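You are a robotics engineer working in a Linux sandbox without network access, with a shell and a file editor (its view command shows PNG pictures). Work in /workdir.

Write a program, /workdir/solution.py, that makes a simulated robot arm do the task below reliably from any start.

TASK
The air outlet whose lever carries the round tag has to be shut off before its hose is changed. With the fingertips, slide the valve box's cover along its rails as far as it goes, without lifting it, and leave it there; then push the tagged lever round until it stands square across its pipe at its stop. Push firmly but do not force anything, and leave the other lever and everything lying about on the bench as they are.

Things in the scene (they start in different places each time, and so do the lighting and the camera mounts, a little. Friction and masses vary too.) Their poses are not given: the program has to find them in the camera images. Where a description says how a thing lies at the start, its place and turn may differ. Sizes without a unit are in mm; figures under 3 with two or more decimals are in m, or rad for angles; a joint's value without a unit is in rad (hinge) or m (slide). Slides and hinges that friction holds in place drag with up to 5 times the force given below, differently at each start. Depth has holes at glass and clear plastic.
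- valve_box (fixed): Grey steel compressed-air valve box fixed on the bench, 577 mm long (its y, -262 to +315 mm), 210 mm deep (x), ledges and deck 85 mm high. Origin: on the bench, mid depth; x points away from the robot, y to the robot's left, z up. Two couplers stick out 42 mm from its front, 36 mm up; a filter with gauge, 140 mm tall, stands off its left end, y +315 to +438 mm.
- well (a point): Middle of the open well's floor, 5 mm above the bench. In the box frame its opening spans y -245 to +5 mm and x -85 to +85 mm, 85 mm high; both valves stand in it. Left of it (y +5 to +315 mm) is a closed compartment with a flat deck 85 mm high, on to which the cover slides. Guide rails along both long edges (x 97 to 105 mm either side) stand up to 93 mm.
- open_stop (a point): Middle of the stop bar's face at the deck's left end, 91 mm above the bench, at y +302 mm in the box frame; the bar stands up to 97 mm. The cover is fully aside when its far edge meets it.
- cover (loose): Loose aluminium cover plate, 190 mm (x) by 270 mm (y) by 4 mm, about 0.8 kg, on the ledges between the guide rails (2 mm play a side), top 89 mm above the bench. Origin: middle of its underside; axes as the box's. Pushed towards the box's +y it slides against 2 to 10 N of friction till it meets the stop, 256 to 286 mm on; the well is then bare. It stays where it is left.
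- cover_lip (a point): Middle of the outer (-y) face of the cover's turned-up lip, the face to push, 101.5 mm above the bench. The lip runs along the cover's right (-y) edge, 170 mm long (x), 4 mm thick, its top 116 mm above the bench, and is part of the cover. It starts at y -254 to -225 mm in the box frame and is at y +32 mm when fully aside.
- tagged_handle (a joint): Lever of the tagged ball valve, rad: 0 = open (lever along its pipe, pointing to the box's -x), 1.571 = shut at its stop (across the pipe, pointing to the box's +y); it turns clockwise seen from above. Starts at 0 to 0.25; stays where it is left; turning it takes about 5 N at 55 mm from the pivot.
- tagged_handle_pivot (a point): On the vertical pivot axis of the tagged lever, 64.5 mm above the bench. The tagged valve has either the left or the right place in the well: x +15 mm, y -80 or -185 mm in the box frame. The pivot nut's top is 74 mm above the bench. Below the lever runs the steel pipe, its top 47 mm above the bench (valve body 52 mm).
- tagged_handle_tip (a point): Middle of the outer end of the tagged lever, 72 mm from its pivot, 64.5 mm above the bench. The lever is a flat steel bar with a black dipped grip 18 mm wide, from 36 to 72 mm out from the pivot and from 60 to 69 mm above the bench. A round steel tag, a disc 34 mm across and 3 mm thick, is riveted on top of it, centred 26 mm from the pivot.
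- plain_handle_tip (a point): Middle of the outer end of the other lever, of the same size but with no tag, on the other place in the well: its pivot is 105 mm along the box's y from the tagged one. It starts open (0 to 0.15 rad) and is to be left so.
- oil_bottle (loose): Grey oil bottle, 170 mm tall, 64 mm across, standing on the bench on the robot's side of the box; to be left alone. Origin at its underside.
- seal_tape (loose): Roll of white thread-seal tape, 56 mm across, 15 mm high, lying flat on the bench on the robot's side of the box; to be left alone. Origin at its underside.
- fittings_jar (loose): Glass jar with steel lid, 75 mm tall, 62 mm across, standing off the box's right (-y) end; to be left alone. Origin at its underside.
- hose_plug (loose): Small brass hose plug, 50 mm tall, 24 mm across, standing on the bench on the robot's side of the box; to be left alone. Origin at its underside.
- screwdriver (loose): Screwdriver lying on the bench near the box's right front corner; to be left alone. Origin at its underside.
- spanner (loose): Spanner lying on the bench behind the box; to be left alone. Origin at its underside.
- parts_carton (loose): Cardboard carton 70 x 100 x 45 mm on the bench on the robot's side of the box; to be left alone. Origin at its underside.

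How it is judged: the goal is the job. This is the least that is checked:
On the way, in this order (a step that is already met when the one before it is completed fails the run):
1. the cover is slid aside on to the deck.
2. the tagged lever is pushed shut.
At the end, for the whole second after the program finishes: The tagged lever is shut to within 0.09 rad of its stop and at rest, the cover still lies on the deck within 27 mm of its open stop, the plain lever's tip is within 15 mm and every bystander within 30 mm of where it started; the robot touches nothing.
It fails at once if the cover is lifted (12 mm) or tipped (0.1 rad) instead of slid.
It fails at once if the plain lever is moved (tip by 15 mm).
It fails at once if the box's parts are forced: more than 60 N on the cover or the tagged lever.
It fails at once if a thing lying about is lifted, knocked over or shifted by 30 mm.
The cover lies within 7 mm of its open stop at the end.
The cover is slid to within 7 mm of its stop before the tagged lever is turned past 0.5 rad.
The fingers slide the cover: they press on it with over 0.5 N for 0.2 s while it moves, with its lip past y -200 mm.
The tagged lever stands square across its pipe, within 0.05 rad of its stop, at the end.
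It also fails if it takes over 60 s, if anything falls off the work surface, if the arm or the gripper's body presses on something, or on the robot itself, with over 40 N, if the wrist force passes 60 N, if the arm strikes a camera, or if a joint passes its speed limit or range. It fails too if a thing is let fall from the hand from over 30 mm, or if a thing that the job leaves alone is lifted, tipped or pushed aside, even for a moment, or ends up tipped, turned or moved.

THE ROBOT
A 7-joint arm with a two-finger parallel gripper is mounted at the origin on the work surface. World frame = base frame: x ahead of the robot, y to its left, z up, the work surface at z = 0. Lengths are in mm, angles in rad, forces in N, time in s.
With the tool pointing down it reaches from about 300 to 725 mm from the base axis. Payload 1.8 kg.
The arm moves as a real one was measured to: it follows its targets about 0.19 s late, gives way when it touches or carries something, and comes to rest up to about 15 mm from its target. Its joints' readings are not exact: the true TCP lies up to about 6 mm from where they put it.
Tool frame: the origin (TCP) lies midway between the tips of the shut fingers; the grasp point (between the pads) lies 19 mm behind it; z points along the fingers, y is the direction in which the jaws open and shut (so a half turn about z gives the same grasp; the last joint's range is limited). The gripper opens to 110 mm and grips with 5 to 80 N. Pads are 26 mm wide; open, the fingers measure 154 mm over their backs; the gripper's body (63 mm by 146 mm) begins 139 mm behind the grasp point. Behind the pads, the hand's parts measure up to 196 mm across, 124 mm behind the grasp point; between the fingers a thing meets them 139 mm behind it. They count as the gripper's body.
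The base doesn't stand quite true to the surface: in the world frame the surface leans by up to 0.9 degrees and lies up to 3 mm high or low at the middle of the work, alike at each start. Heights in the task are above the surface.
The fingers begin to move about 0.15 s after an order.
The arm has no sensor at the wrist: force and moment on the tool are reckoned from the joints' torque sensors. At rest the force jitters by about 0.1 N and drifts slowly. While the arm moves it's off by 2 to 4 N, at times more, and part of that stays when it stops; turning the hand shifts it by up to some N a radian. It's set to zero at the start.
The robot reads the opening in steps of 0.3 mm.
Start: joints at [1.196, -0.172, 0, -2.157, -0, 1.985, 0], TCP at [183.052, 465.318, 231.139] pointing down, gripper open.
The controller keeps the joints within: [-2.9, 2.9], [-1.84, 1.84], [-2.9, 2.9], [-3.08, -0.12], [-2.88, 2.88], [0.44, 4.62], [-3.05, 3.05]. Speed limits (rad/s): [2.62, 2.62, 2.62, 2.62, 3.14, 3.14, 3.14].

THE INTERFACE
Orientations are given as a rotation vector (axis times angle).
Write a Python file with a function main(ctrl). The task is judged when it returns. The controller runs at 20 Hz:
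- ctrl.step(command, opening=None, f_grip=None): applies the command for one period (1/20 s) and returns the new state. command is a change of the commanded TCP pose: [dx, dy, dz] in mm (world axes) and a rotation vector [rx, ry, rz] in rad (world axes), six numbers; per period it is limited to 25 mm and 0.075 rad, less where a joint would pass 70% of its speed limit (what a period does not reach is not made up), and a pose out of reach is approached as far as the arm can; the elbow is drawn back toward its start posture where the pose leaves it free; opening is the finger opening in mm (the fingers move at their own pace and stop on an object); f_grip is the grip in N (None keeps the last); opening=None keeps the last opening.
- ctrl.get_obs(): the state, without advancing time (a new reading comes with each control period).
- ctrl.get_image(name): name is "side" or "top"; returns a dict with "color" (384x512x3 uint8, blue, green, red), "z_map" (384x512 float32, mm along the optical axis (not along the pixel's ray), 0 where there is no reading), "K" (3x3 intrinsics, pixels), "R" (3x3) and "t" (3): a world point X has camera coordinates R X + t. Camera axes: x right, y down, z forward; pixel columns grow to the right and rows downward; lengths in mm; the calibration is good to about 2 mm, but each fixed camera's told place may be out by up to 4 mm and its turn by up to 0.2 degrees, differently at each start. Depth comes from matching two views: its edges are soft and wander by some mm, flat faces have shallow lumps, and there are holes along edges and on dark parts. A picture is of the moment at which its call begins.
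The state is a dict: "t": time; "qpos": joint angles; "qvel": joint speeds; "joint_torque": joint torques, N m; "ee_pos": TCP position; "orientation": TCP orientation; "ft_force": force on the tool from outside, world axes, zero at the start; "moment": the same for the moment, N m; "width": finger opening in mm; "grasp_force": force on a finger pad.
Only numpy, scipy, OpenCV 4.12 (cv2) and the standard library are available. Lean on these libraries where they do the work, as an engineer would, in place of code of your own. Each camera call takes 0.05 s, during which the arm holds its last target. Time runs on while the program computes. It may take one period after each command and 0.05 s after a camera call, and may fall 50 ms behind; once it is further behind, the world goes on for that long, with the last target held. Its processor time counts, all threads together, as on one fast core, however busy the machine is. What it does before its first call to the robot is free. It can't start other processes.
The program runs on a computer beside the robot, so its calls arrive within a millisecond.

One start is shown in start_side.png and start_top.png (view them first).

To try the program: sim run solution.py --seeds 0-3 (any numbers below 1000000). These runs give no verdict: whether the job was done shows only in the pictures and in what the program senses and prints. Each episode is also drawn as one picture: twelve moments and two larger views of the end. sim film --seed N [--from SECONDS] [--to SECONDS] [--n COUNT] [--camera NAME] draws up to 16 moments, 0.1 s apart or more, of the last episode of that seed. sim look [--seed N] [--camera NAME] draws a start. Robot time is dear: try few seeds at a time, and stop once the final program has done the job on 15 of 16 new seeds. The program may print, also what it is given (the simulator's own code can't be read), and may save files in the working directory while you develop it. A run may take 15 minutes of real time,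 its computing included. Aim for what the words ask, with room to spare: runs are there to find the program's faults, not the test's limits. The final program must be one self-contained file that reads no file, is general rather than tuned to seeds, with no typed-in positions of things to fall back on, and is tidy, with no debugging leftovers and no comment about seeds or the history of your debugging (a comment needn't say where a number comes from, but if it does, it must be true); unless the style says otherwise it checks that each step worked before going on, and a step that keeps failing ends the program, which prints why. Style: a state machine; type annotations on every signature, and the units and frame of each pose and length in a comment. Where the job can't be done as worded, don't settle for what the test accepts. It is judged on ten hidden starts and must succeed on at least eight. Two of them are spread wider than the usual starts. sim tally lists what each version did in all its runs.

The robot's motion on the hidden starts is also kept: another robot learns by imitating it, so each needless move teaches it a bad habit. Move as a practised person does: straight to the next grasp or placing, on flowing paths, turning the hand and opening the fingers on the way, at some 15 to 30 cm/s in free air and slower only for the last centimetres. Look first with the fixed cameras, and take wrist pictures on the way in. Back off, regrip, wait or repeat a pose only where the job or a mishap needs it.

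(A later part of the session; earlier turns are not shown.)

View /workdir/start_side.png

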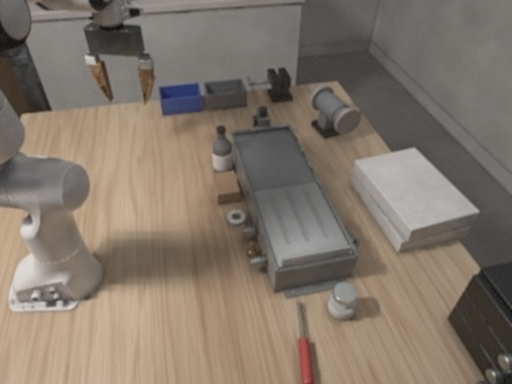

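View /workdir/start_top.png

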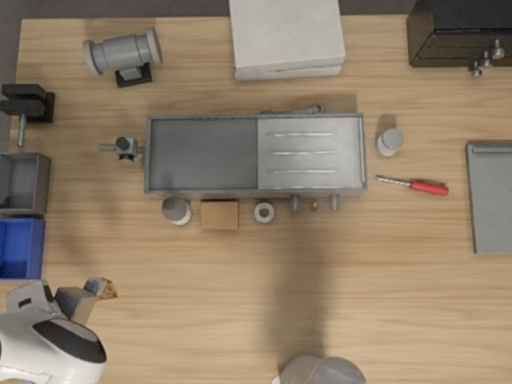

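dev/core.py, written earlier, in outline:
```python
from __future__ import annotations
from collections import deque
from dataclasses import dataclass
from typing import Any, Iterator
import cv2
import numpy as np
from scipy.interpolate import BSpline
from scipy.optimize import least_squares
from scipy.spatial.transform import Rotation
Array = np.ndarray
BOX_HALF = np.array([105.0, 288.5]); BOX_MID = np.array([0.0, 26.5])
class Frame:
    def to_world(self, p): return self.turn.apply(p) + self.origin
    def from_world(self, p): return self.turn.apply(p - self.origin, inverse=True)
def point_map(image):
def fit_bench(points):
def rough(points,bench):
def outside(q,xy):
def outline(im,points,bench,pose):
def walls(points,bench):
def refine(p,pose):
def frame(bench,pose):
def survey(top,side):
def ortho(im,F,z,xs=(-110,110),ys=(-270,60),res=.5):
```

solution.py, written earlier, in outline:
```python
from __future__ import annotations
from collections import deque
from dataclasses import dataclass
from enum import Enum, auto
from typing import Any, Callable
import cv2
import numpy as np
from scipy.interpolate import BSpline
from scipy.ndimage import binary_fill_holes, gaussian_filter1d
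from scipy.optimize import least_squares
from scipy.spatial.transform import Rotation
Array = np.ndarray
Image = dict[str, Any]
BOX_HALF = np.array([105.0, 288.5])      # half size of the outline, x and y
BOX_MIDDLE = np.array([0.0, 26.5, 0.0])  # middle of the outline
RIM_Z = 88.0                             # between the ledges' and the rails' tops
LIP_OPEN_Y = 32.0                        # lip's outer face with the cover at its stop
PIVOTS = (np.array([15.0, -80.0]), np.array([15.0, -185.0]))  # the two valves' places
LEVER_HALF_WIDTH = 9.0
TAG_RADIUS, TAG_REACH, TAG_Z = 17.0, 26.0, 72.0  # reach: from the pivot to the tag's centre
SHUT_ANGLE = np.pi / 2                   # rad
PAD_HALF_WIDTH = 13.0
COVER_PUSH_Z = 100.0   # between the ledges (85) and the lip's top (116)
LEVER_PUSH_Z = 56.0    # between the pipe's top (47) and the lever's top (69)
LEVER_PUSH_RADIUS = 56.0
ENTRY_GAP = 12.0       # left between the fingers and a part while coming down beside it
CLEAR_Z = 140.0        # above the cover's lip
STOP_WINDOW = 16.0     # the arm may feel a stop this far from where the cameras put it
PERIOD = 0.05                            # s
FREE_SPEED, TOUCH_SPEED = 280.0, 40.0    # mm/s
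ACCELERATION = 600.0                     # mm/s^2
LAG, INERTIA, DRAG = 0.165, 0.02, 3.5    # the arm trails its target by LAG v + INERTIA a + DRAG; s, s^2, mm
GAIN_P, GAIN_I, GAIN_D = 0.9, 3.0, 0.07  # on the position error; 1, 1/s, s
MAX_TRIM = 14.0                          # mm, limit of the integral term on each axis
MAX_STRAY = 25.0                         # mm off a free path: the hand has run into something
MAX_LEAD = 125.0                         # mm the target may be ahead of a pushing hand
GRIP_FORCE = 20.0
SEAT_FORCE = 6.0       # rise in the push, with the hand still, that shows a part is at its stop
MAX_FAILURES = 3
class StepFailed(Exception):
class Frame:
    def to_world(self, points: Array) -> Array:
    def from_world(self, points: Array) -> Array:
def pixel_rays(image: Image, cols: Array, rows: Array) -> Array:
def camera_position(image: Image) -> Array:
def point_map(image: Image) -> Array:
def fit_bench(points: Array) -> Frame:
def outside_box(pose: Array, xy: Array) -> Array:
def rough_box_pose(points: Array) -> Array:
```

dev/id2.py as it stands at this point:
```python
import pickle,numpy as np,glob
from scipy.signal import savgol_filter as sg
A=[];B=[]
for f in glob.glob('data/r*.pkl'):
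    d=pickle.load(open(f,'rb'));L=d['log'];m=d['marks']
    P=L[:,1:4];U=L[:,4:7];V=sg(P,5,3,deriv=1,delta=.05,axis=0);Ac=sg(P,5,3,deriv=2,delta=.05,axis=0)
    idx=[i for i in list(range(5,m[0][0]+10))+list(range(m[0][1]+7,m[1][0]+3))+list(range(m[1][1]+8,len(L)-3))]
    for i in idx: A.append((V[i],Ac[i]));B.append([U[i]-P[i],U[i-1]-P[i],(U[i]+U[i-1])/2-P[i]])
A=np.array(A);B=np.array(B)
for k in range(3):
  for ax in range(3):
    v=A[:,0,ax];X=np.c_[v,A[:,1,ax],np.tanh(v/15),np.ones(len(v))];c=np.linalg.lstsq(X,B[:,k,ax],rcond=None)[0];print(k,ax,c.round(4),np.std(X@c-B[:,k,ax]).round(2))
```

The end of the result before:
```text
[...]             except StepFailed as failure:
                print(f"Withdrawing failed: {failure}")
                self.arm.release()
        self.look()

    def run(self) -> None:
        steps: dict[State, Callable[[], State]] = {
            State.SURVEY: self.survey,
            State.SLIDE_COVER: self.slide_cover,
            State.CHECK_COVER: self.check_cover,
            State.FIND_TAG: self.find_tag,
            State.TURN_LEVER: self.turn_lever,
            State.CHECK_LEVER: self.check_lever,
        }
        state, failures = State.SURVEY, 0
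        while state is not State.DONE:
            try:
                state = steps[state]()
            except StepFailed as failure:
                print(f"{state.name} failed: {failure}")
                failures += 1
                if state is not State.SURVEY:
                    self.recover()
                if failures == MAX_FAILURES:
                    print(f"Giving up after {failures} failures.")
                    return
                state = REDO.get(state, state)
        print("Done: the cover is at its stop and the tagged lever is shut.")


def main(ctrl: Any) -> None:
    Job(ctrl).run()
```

```bash
cd /workdir; sim run solution.py --seeds 100-107
```

```text
seed 100: ran (12.7 s)
  peaks (forces smoothed over 0.04 s; joint_speed as a share of its limit): {'wrist_N': 22.5, 'joint_speed': 0.32}
  printed:
    The cover is seated; its lip is seen 0.0 mm from where the stop puts it.
    The tag is on the lever at y -80 mm (score 3.2 to 0.3).
    The lever is seated; it is seen 0.02 rad from square.
    Done: the cover is at its stop and the tagged lever is shut.
seed 101: ran (13.95 s)
  peaks (forces smoothed over 0.04 s; joint_speed as a share of its limit): {'wrist_N': 24.8, 'joint_speed': 0.35}
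  printed:
    The cover is seated; its lip is seen 0.9 mm from where the stop puts it.
    The tag is on the lever at y -185 mm (score 1.8 to 0.1).
    The lever is seated; it is seen 0.06 rad from square.
    Done: the cover is at its stop and the tagged lever is shut.
seed 102: ran (12.7 s)
  peaks (forces smoothed over 0.04 s; joint_speed as a share of its limit): {'wrist_N': 12.96, 'joint_speed': 0.38}
  printed:
    The cover is seated; its lip is seen 1.7 mm from where the stop puts it.
    The tag is on the lever at y -185 mm (score 4.3 to 0.6).
    The lever is seated; it is seen 0.08 rad from square.
    Done: the cover is at its stop and the tagged lever is shut.
seed 103: ran (12.9 s)
  peaks (forces smoothed over 0.04 s; joint_speed as a share of its limit): {'wrist_N': 18.02, 'joint_speed': 0.32}
  printed:
    The cover is seated; its lip is seen 2.7 mm from where the stop puts it.
    The tag is on the lever at y -80 mm (score 4.0 to 0.6).
    The lever is seated; it is seen 0.03 rad from square.
    Done: the cover is at its stop and the tagged lever is shut.
seed 104: ran (13.0 s)
  peaks (forces smoothed over 0.04 s; joint_speed as a share of its limit): {'wrist_N': 23.55, 'joint_speed': 0.31}
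  printed:
    The cover is seated; its lip is seen 2.4 mm from where the stop puts it.
    The tag is on the lever at y -80 mm (score 1.9 to 0.2).
    The lever is seated; it is seen 0.06 rad from square.
    Done: the cover is at its stop and the tagged lever is shut.
seed 105: ran (14.15 s)
  peaks (forces smoothed over 0.04 s; joint_speed as a share of its limit): {'wrist_N': 27.63, 'joint_speed': 0.34}
  printed:
    The cover is seated; its lip is seen 0.9 mm from where the stop puts it.
    The tag is on the lever at y -185 mm (score 6.2 to 0.2).
    The lever is seated; it is seen 0.03 rad from square.
    Done: the cover is at its stop and the tagged lever is shut.
seed 106: ran (14.15 s)
  peaks (forces smoothed over 0.04 s; joint_speed as a share of its limit): {'wrist_N': 26.48, 'joint_speed': 0.32}
  printed:
    The cover is seated; its lip is seen 0.1 mm from where the stop puts it.
    The tag is on the lever at y -80 mm (score 1.5 to 0.3).
    The lever is seated; it is seen 0.00 rad from square.
    Done: the cover is at its stop and the tagged lever is shut.
seed 107: ran (14.4 s)
  peaks (forces smoothed over 0.04 s; joint_speed as a share of its limit): {'wrist_N': 31.12, 'joint_speed': 0.32}
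  printed:
    The cover is seated; its lip is seen 3.2 mm from where the stop puts it.
    The tag is on the lever at y -185 mm (score 7.0 to 0.2).
    The lever is seated; it is seen 0.02 rad from square.
    Done: the cover is at its stop and the tagged lever is shut.
seed 100 drawn, picture: /workdir/pics/film_26_100.png
seed 101 drawn, picture: /workdir/pics/film_26_101.png
seed 102 drawn, picture: /workdir/pics/film_26_102.png
seed 103 drawn, picture: /workdir/pics/film_26_103.png
seed 104 drawn, picture: /workdir/pics/film_26_104.png
seed 105 drawn, picture: /workdir/pics/film_26_105.png
seed 106 drawn, picture: /workdir/pics/film_26_106.png
seed 107 drawn, picture: /workdir/pics/film_26_107.png
8 run
```

```bash
cd /workdir; sim run solution.py --seeds 108-115; cat > dev/ends.py <<'E'
import cv2,glob,numpy as np
T=[]
for s in range(100,116):
    im=cv2.imread(sorted(glob.glob(f'pics/film_*_{s}.png'))[-1])
    a=cv2.resize(im[0:225,0:300],(600,450),interpolation=cv2.INTER_CUBIC)[90:400,200:460];b=im[675:,600:][90:400,200:460]
    t=np.hstack([a,b]);cv2.putText(t,str(s),(5,20),0,.6,(0,255,0),2);T.append(cv2.resize(t,None,fx=1.5,fy=1.5,interpolation=cv2.INTER_CUBIC))
for n,o in (('a',0),('b',8)): cv2.imwrite(f'pics/{n}.png',np.vstack([np.hstack(T[o+i:o+i+2]) for i in range(0,8,2)]))
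E
python3 dev/ends.py
```

View /workdir/pics/a.png

View /workdir/pics/b.png

```text
seed 108: ran (13.25 s)
  peaks (forces smoothed over 0.04 s; joint_speed as a share of its limit): {'wrist_N': 25.48, 'joint_speed': 0.32}
  printed:
    The cover is seated; its lip is seen 0.2 mm from where the stop puts it.
    The tag is on the lever at y -185 mm (score 7.5 to 0.3).
    The lever is seated; it is seen 0.05 rad from square.
    Done: the cover is at its stop and the tagged lever is shut.
seed 109: ran (13.4 s)
  peaks (forces smoothed over 0.04 s; joint_speed as a share of its limit): {'wrist_N': 27.0, 'joint_speed': 0.29}
  printed:
    The cover is seated; its lip is seen 0.4 mm from where the stop puts it.
    The tag is on the lever at y -80 mm (score 2.6 to 0.3).
    The lever is seated; it is seen 0.08 rad from square.
    Done: the cover is at its stop and the tagged lever is shut.
seed 110: ran (12.6 s)
  peaks (forces smoothed over 0.04 s; joint_speed as a share of its limit): {'wrist_N': 14.13, 'joint_speed': 0.3}
  printed:
    The cover is seated; its lip is seen 0.8 mm from where the stop puts it.
    The tag is on the lever at y -80 mm (score 3.5 to 0.3).
    The lever is seated; it is seen 0.05 rad from square.
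    Done: the cover is at its stop and the tagged lever is shut.
seed 111: ran (13.7 s)
  peaks (forces smoothed over 0.04 s; joint_speed as a share of its limit): {'wrist_N': 22.63, 'joint_speed': 0.31}
  printed:
    The cover is seated; its lip is seen 1.0 mm from where the stop puts it.
    The tag is on the lever at y -80 mm (score 2.4 to 0.2).
    The lever is seated; it is seen 0.02 rad from square.
    Done: the cover is at its stop and the tagged lever is shut.
seed 112: ran (12.7 s)
  peaks (forces smoothed over 0.04 s; joint_speed as a share of its limit): {'wrist_N': 21.75, 'joint_speed': 0.34}
  printed:
    The cover is seated; its lip is seen 0.6 mm from where the stop puts it.
    The tag is on the lever at y -80 mm (score 6.9 to 0.2).
    The lever is seated; it is seen 0.02 rad from square.
    Done: the cover is at its stop and the tagged lever is shut.
seed 113: ran (13.1 s)
  peaks (forces smoothed over 0.04 s; joint_speed as a share of its limit): {'wrist_N': 14.3, 'joint_speed': 0.4}
  printed:
    The cover is seated; its lip is seen 0.8 mm from where the stop puts it.
    The tag is on the lever at y -185 mm (score 4.8 to 0.4).
    The lever is seated; it is seen 0.03 rad from square.
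    Done: the cover is at its stop and the tagged lever is shut.
seed 114: ran (13.95 s)
  peaks (forces smoothed over 0.04 s; joint_speed as a share of its limit): {'wrist_N': 28.29, 'joint_speed': 0.31}
  printed:
    The cover is seated; its lip is seen 1.2 mm from where the stop puts it.
    The tag is on the lever at y -80 mm (score 20.7 to 0.2).
    The lever is seated; it is seen 0.06 rad from square.
    Done: the cover is at its stop and the tagged lever is shut.
seed 115: ran (13.15 s)
  peaks (forces smoothed over 0.04 s; joint_speed as a share of its limit): {'wrist_N': 14.23, 'joint_speed': 0.38}
  printed:
    The cover is seated; its lip is seen 1.1 mm from where the stop puts it.
    The tag is on the lever at y -185 mm (score 5.5 to 0.4).
    The lever is seated; it is seen 0.03 rad from square.
    Done: the cover is at its stop and the tagged lever is shut.
seed 108 drawn, picture: /workdir/pics/film_34_108.png
seed 109 drawn, picture: /workdir/pics/film_34_109.png
seed 110 drawn, picture: /workdir/pics/film_34_110.png
seed 111 drawn, picture: /workdir/pics/film_34_111.png
seed 112 drawn, picture: /workdir/pics/film_34_112.png
seed 113 drawn, picture: /workdir/pics/film_34_113.png
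seed 114 drawn, picture: /workdir/pics/film_34_114.png
seed 115 drawn, picture: /workdir/pics/film_34_115.png
8 run
```

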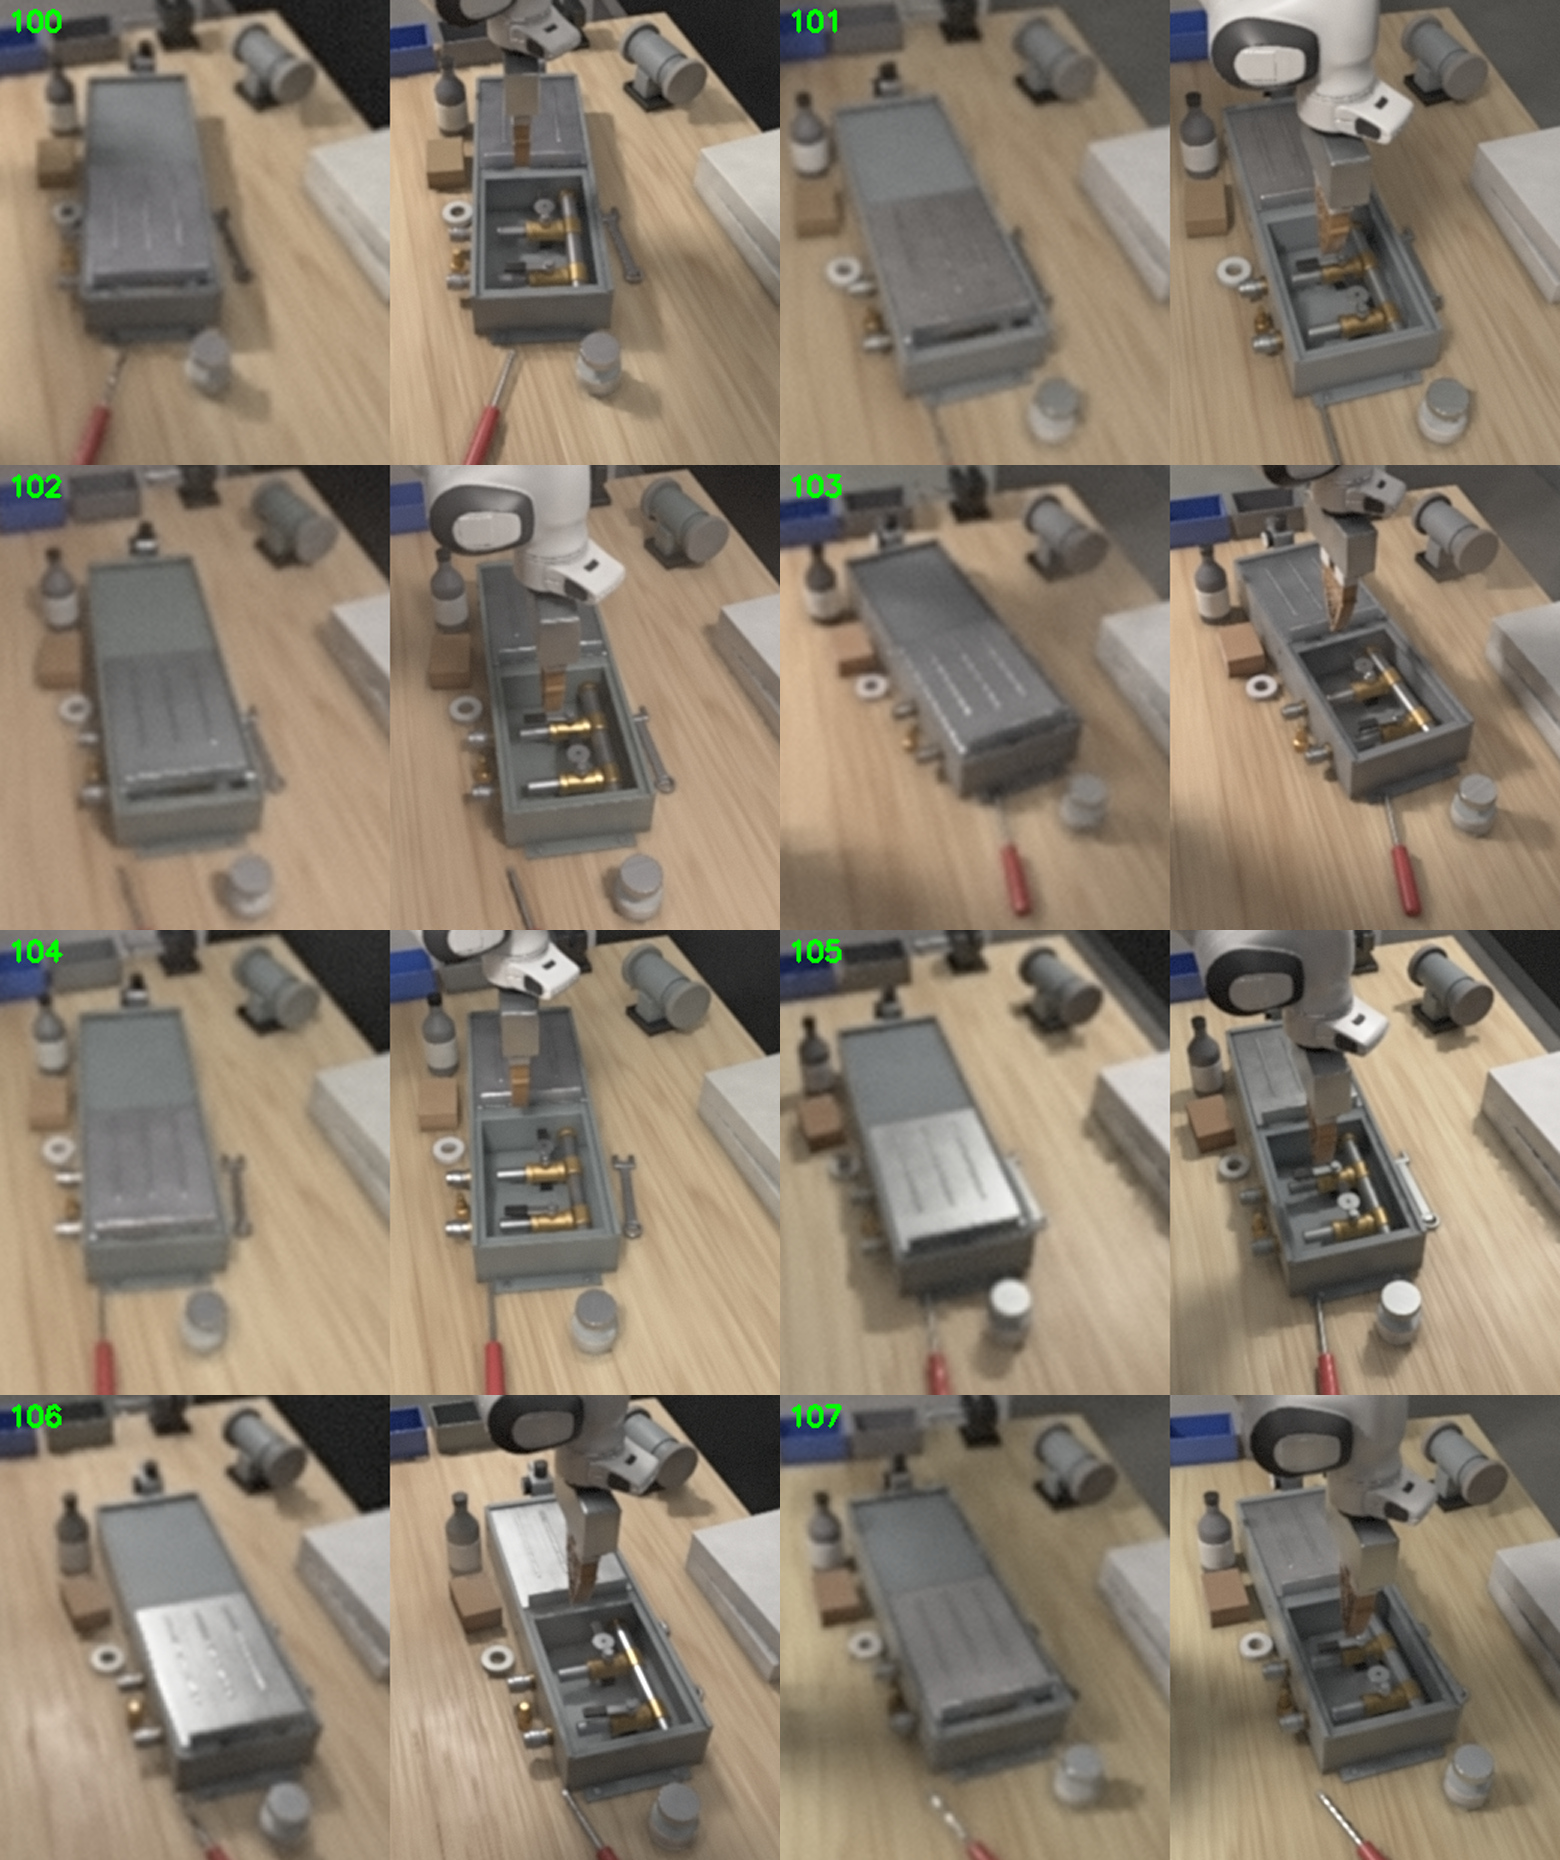

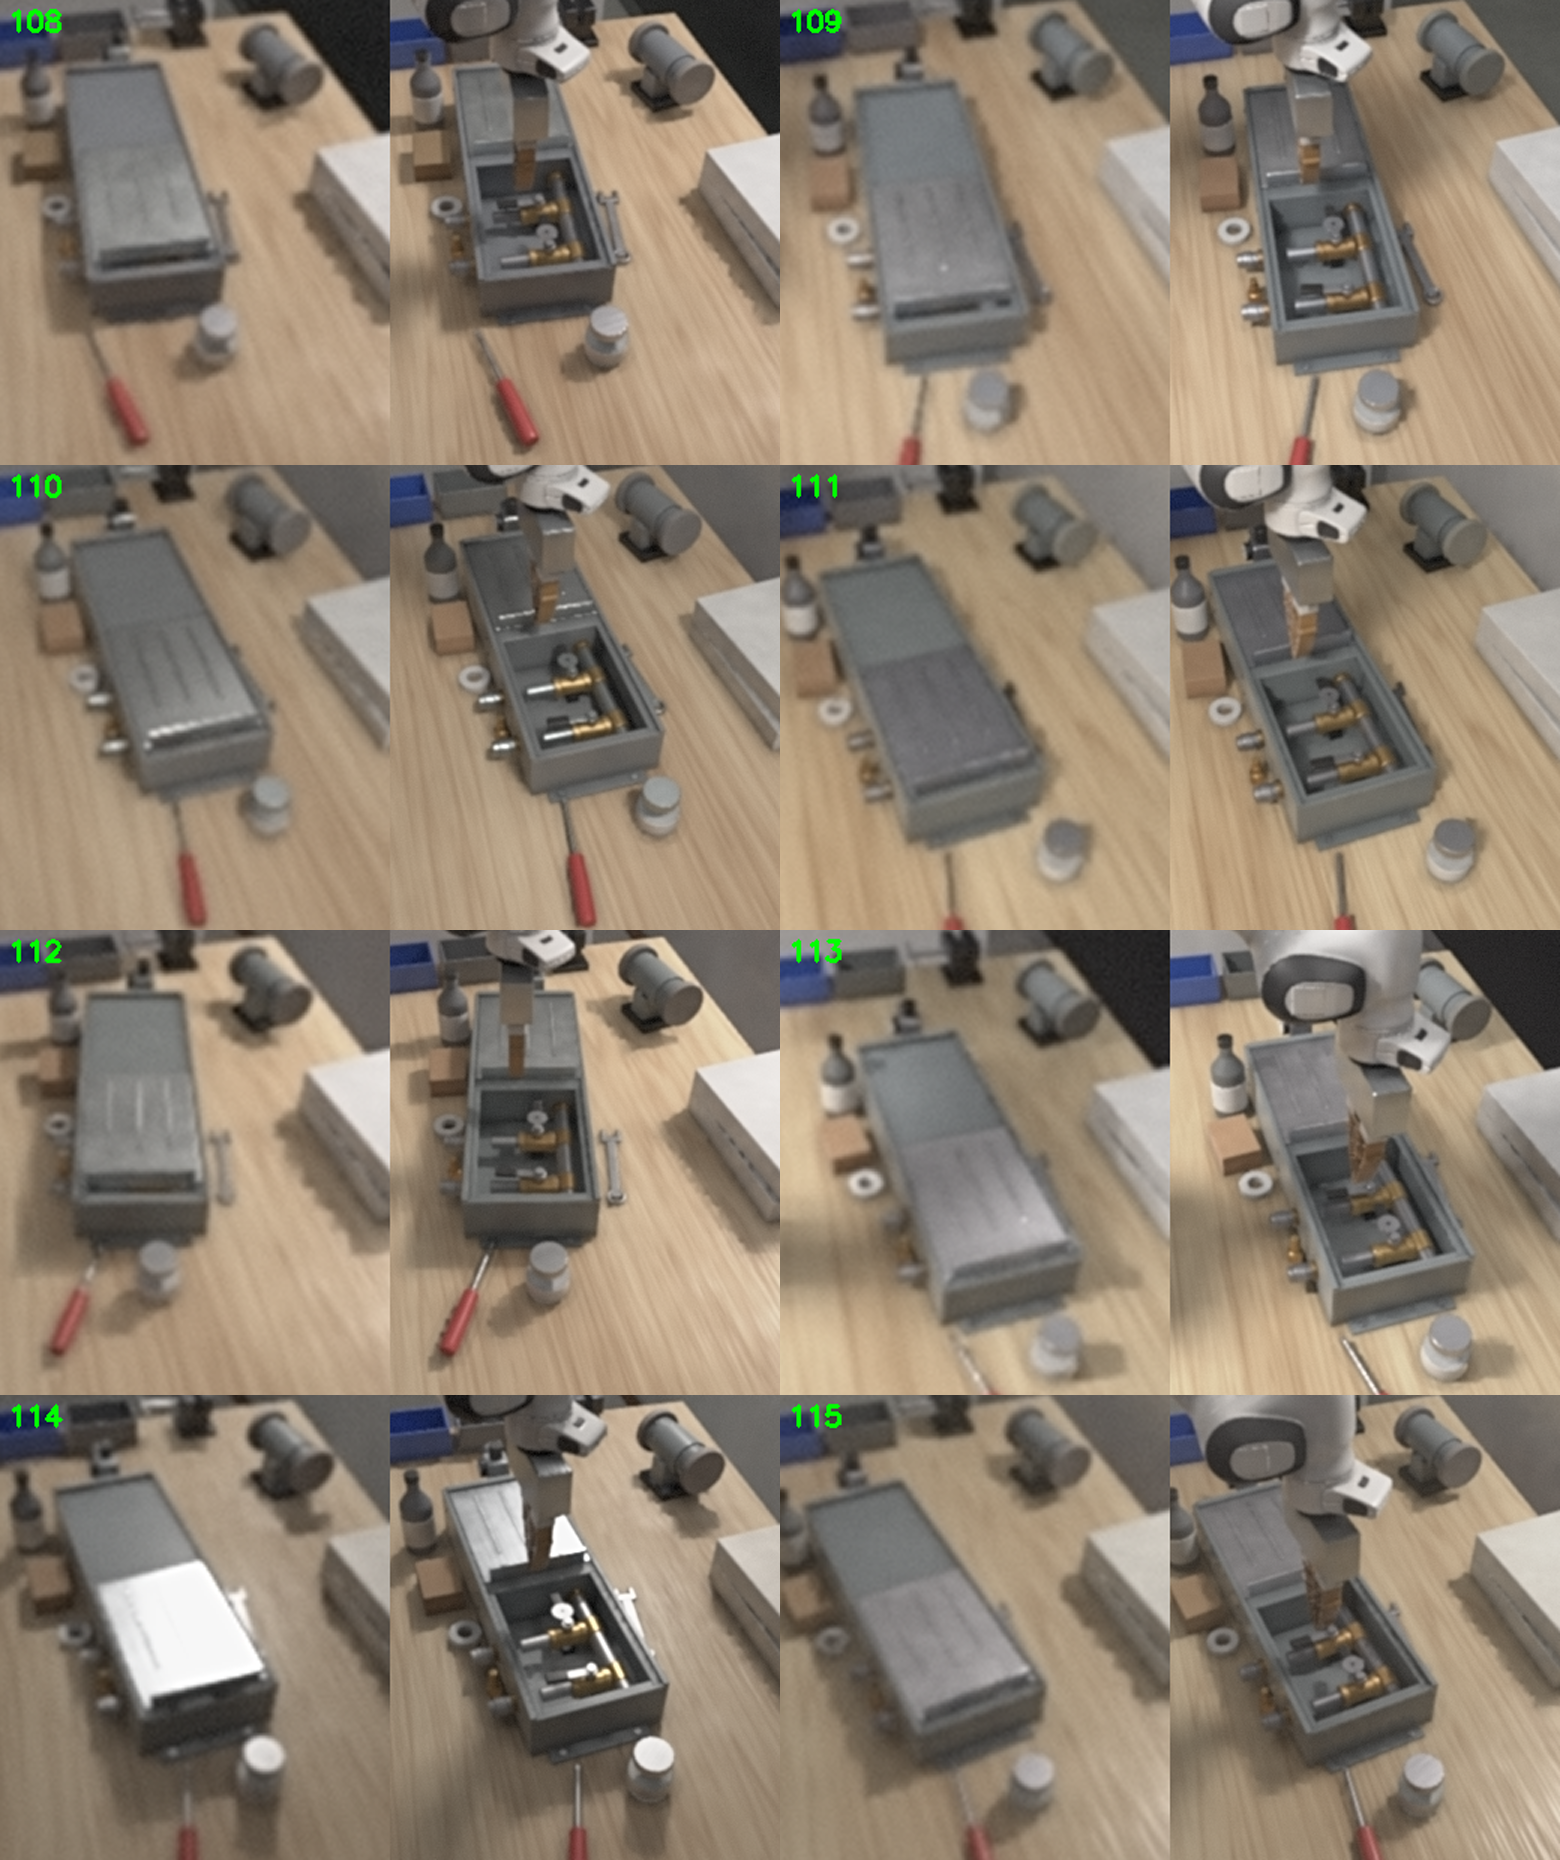

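```bash
cd /workdir; cat > dev/ang.py <<'E'
import sys;sys.path.insert(0,'dev');sys.path.insert(0,'.')
from core import ortho
from solution import *
import pickle,glob
out=[]
for f in sorted(glob.glob('data/r*.pkl')):
    d=pickle.load(open(f,'rb'));tb,sb=locate_box(d['ims'][0][1],d['ims'][1][1]);pv=d['pivot']
    side=BoxView(d['ims'][-1][1],sb).lever_angle(pv)
    c,_=ortho(d['fin'],tb,70,(-15,45),(pv[1]-20,pv[1]+85),.2);g=cv2.cvtColor(c,cv2.COLOR_BGR2GRAY).astype(float)
    def mid(r0,r1,half):
        p=g[:,int((85-r1)/.2):int((85-r0)/.2)].mean(1);e=np.abs(np.gradient(gaussian_filter1d(p,3)));h=int(half/.2)
        k=np.arange(120,181);s=np.sqrt(e[k-h]*e[k+h]);return 45-k[s.argmax()]*.2
    xg,xt=mid(52,68,9),mid(22,30,16.8)
    a=np.pi/2+np.arctan((xg-xt)/34);print(f,'side',round(side,2),'top',round(a,3),round(xg,1),round(xt,1))
    c=cv2.normalize(c,None,0,255,cv2.NORM_MINMAX)
    for s in (-9,9): c[int((45-xt-s)/.2),::6]=(0,0,255)
    cv2.putText(c,f'side {side:.2f}',(5,20),0,.6,(0,255,0),2);out.append(c)
out+=[out[0]*0]*2
cv2.imwrite('pics/a.png',np.vstack([np.hstack(out[i:i+3]) for i in range(0,12,3)]))
E
python3 dev/ang.py; sim tally
```

View /workdir/pics/a.png

```text
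data/r103346.pkl side 1.5 top 1.577 15.8 15.6
data/r111239.pkl side 1.51 top 1.547 15.8 16.6
data/r117384.pkl side 1.56 top 1.536 15.6 16.8
data/r125115.pkl side 1.54 top 1.547 16.2 17.0
data/r139168.pkl side 1.58 top 1.53 16.0 17.4
data/r140909.pkl side 1.55 top 1.565 15.8 16.0
data/r75361.pkl side 1.55 top 1.524 16.2 17.8
data/r80962.pkl side 1.53 top 1.559 16.4 16.8
data/r85946.pkl side 1.48 top 1.547 15.4 16.2
data/r99753.pkl side 1.51 top 1.454 13.6 17.6
version 1, dev/grab.py: 4 runs, on seeds 0-3; peak wrist force 0 N, highest fall 0 mm, largest shift of a thing to be left alone 0 mm
version 2, dev/probe.py: 1 runs, on seeds 0; peak wrist force 1 N, highest fall 0 mm, largest shift of a thing to be left alone 0 mm
version 3, dev/run1.py: 2 runs, on seeds 0-1; peak wrist force 16 N, highest fall 0 mm, largest shift of a thing to be left alone 0 mm
version 4, dev/spy.py: 2 runs, on seeds 0-1; peak wrist force 21 N, highest fall 0 mm, largest shift of a thing to be left alone 0 mm
version 5, dev/spy.py: 4 runs, on seeds 2-5; peak wrist force 22 N, highest fall 0 mm, largest shift of a thing to be left alone 0 mm
version 6, dev/spy.py: 4 runs, on seeds 6-9; peak wrist force 30 N, highest fall 0 mm, largest shift of a thing to be left alone 0 mm
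version 7, dev/fault.py: 1 runs, on seeds 10; peak wrist force 28 N, highest fall 0 mm, largest shift of a thing to be left alone 0 mm
version 8, solution.py as it stands: 16 runs, on seeds 100-115; peak wrist force 31 N, highest fall 0 mm, largest shift of a thing to be left alone 0 mm
```

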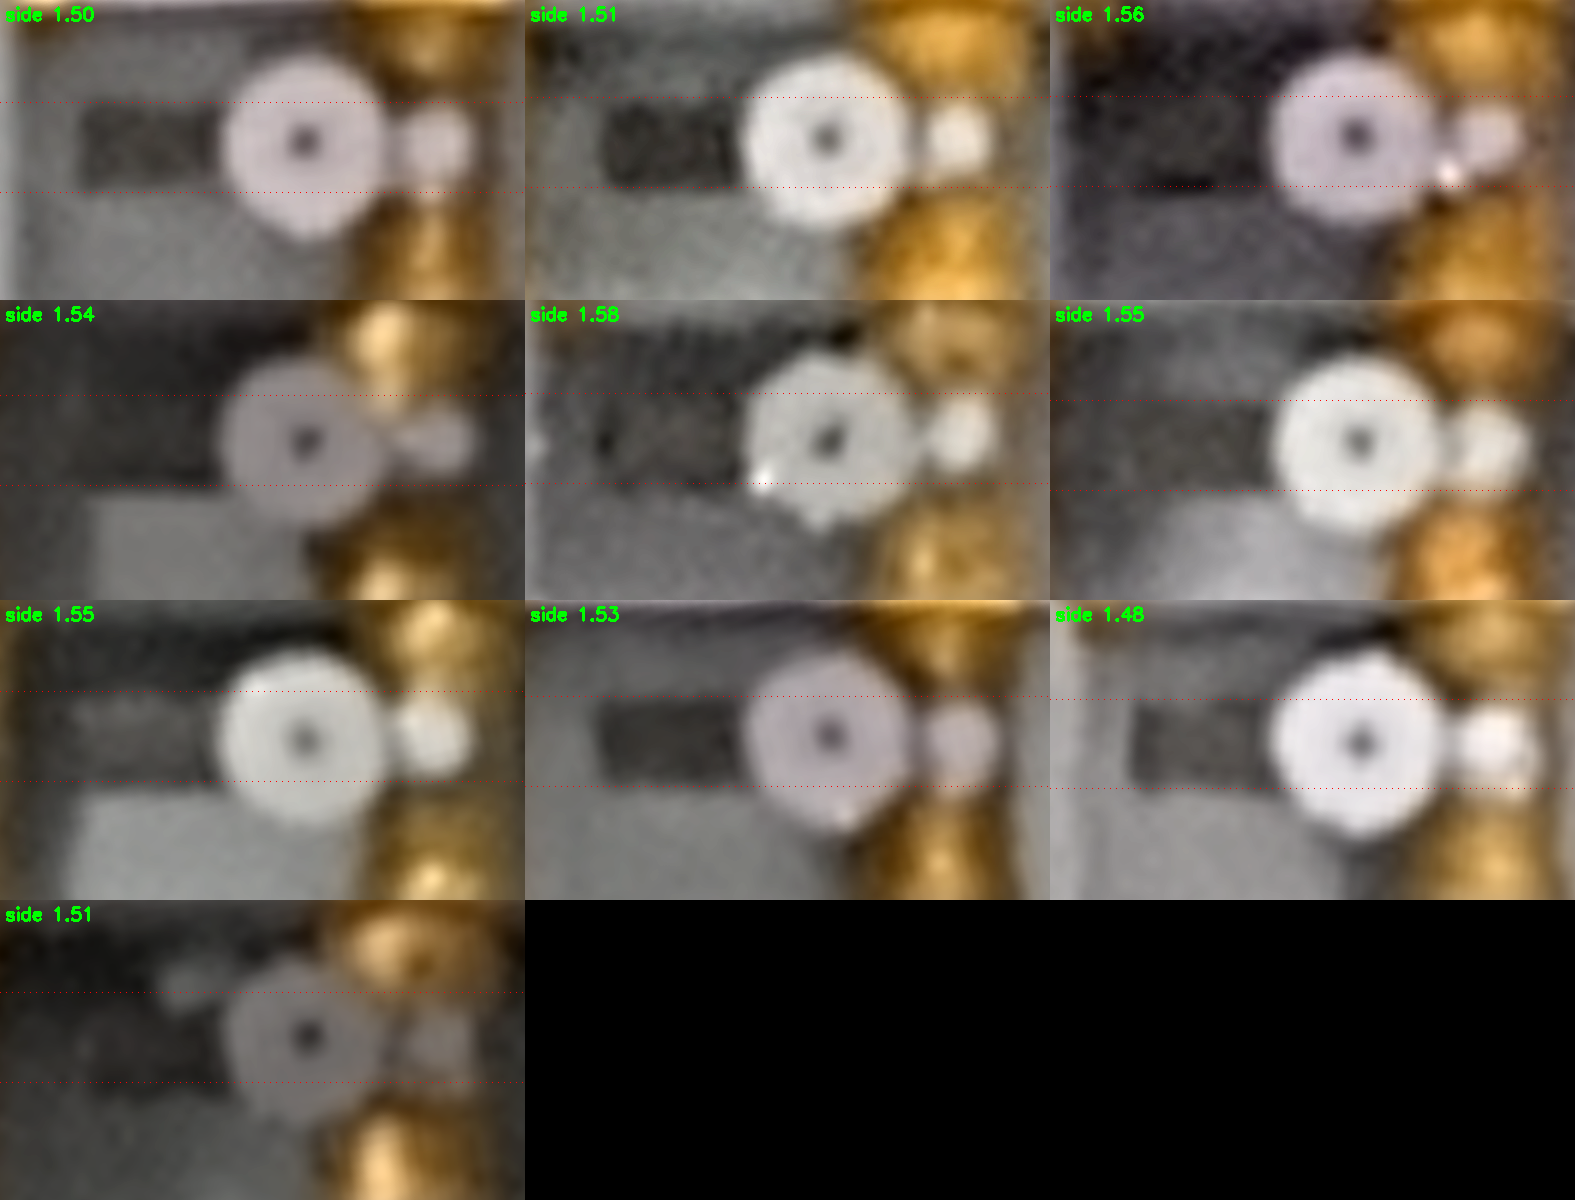

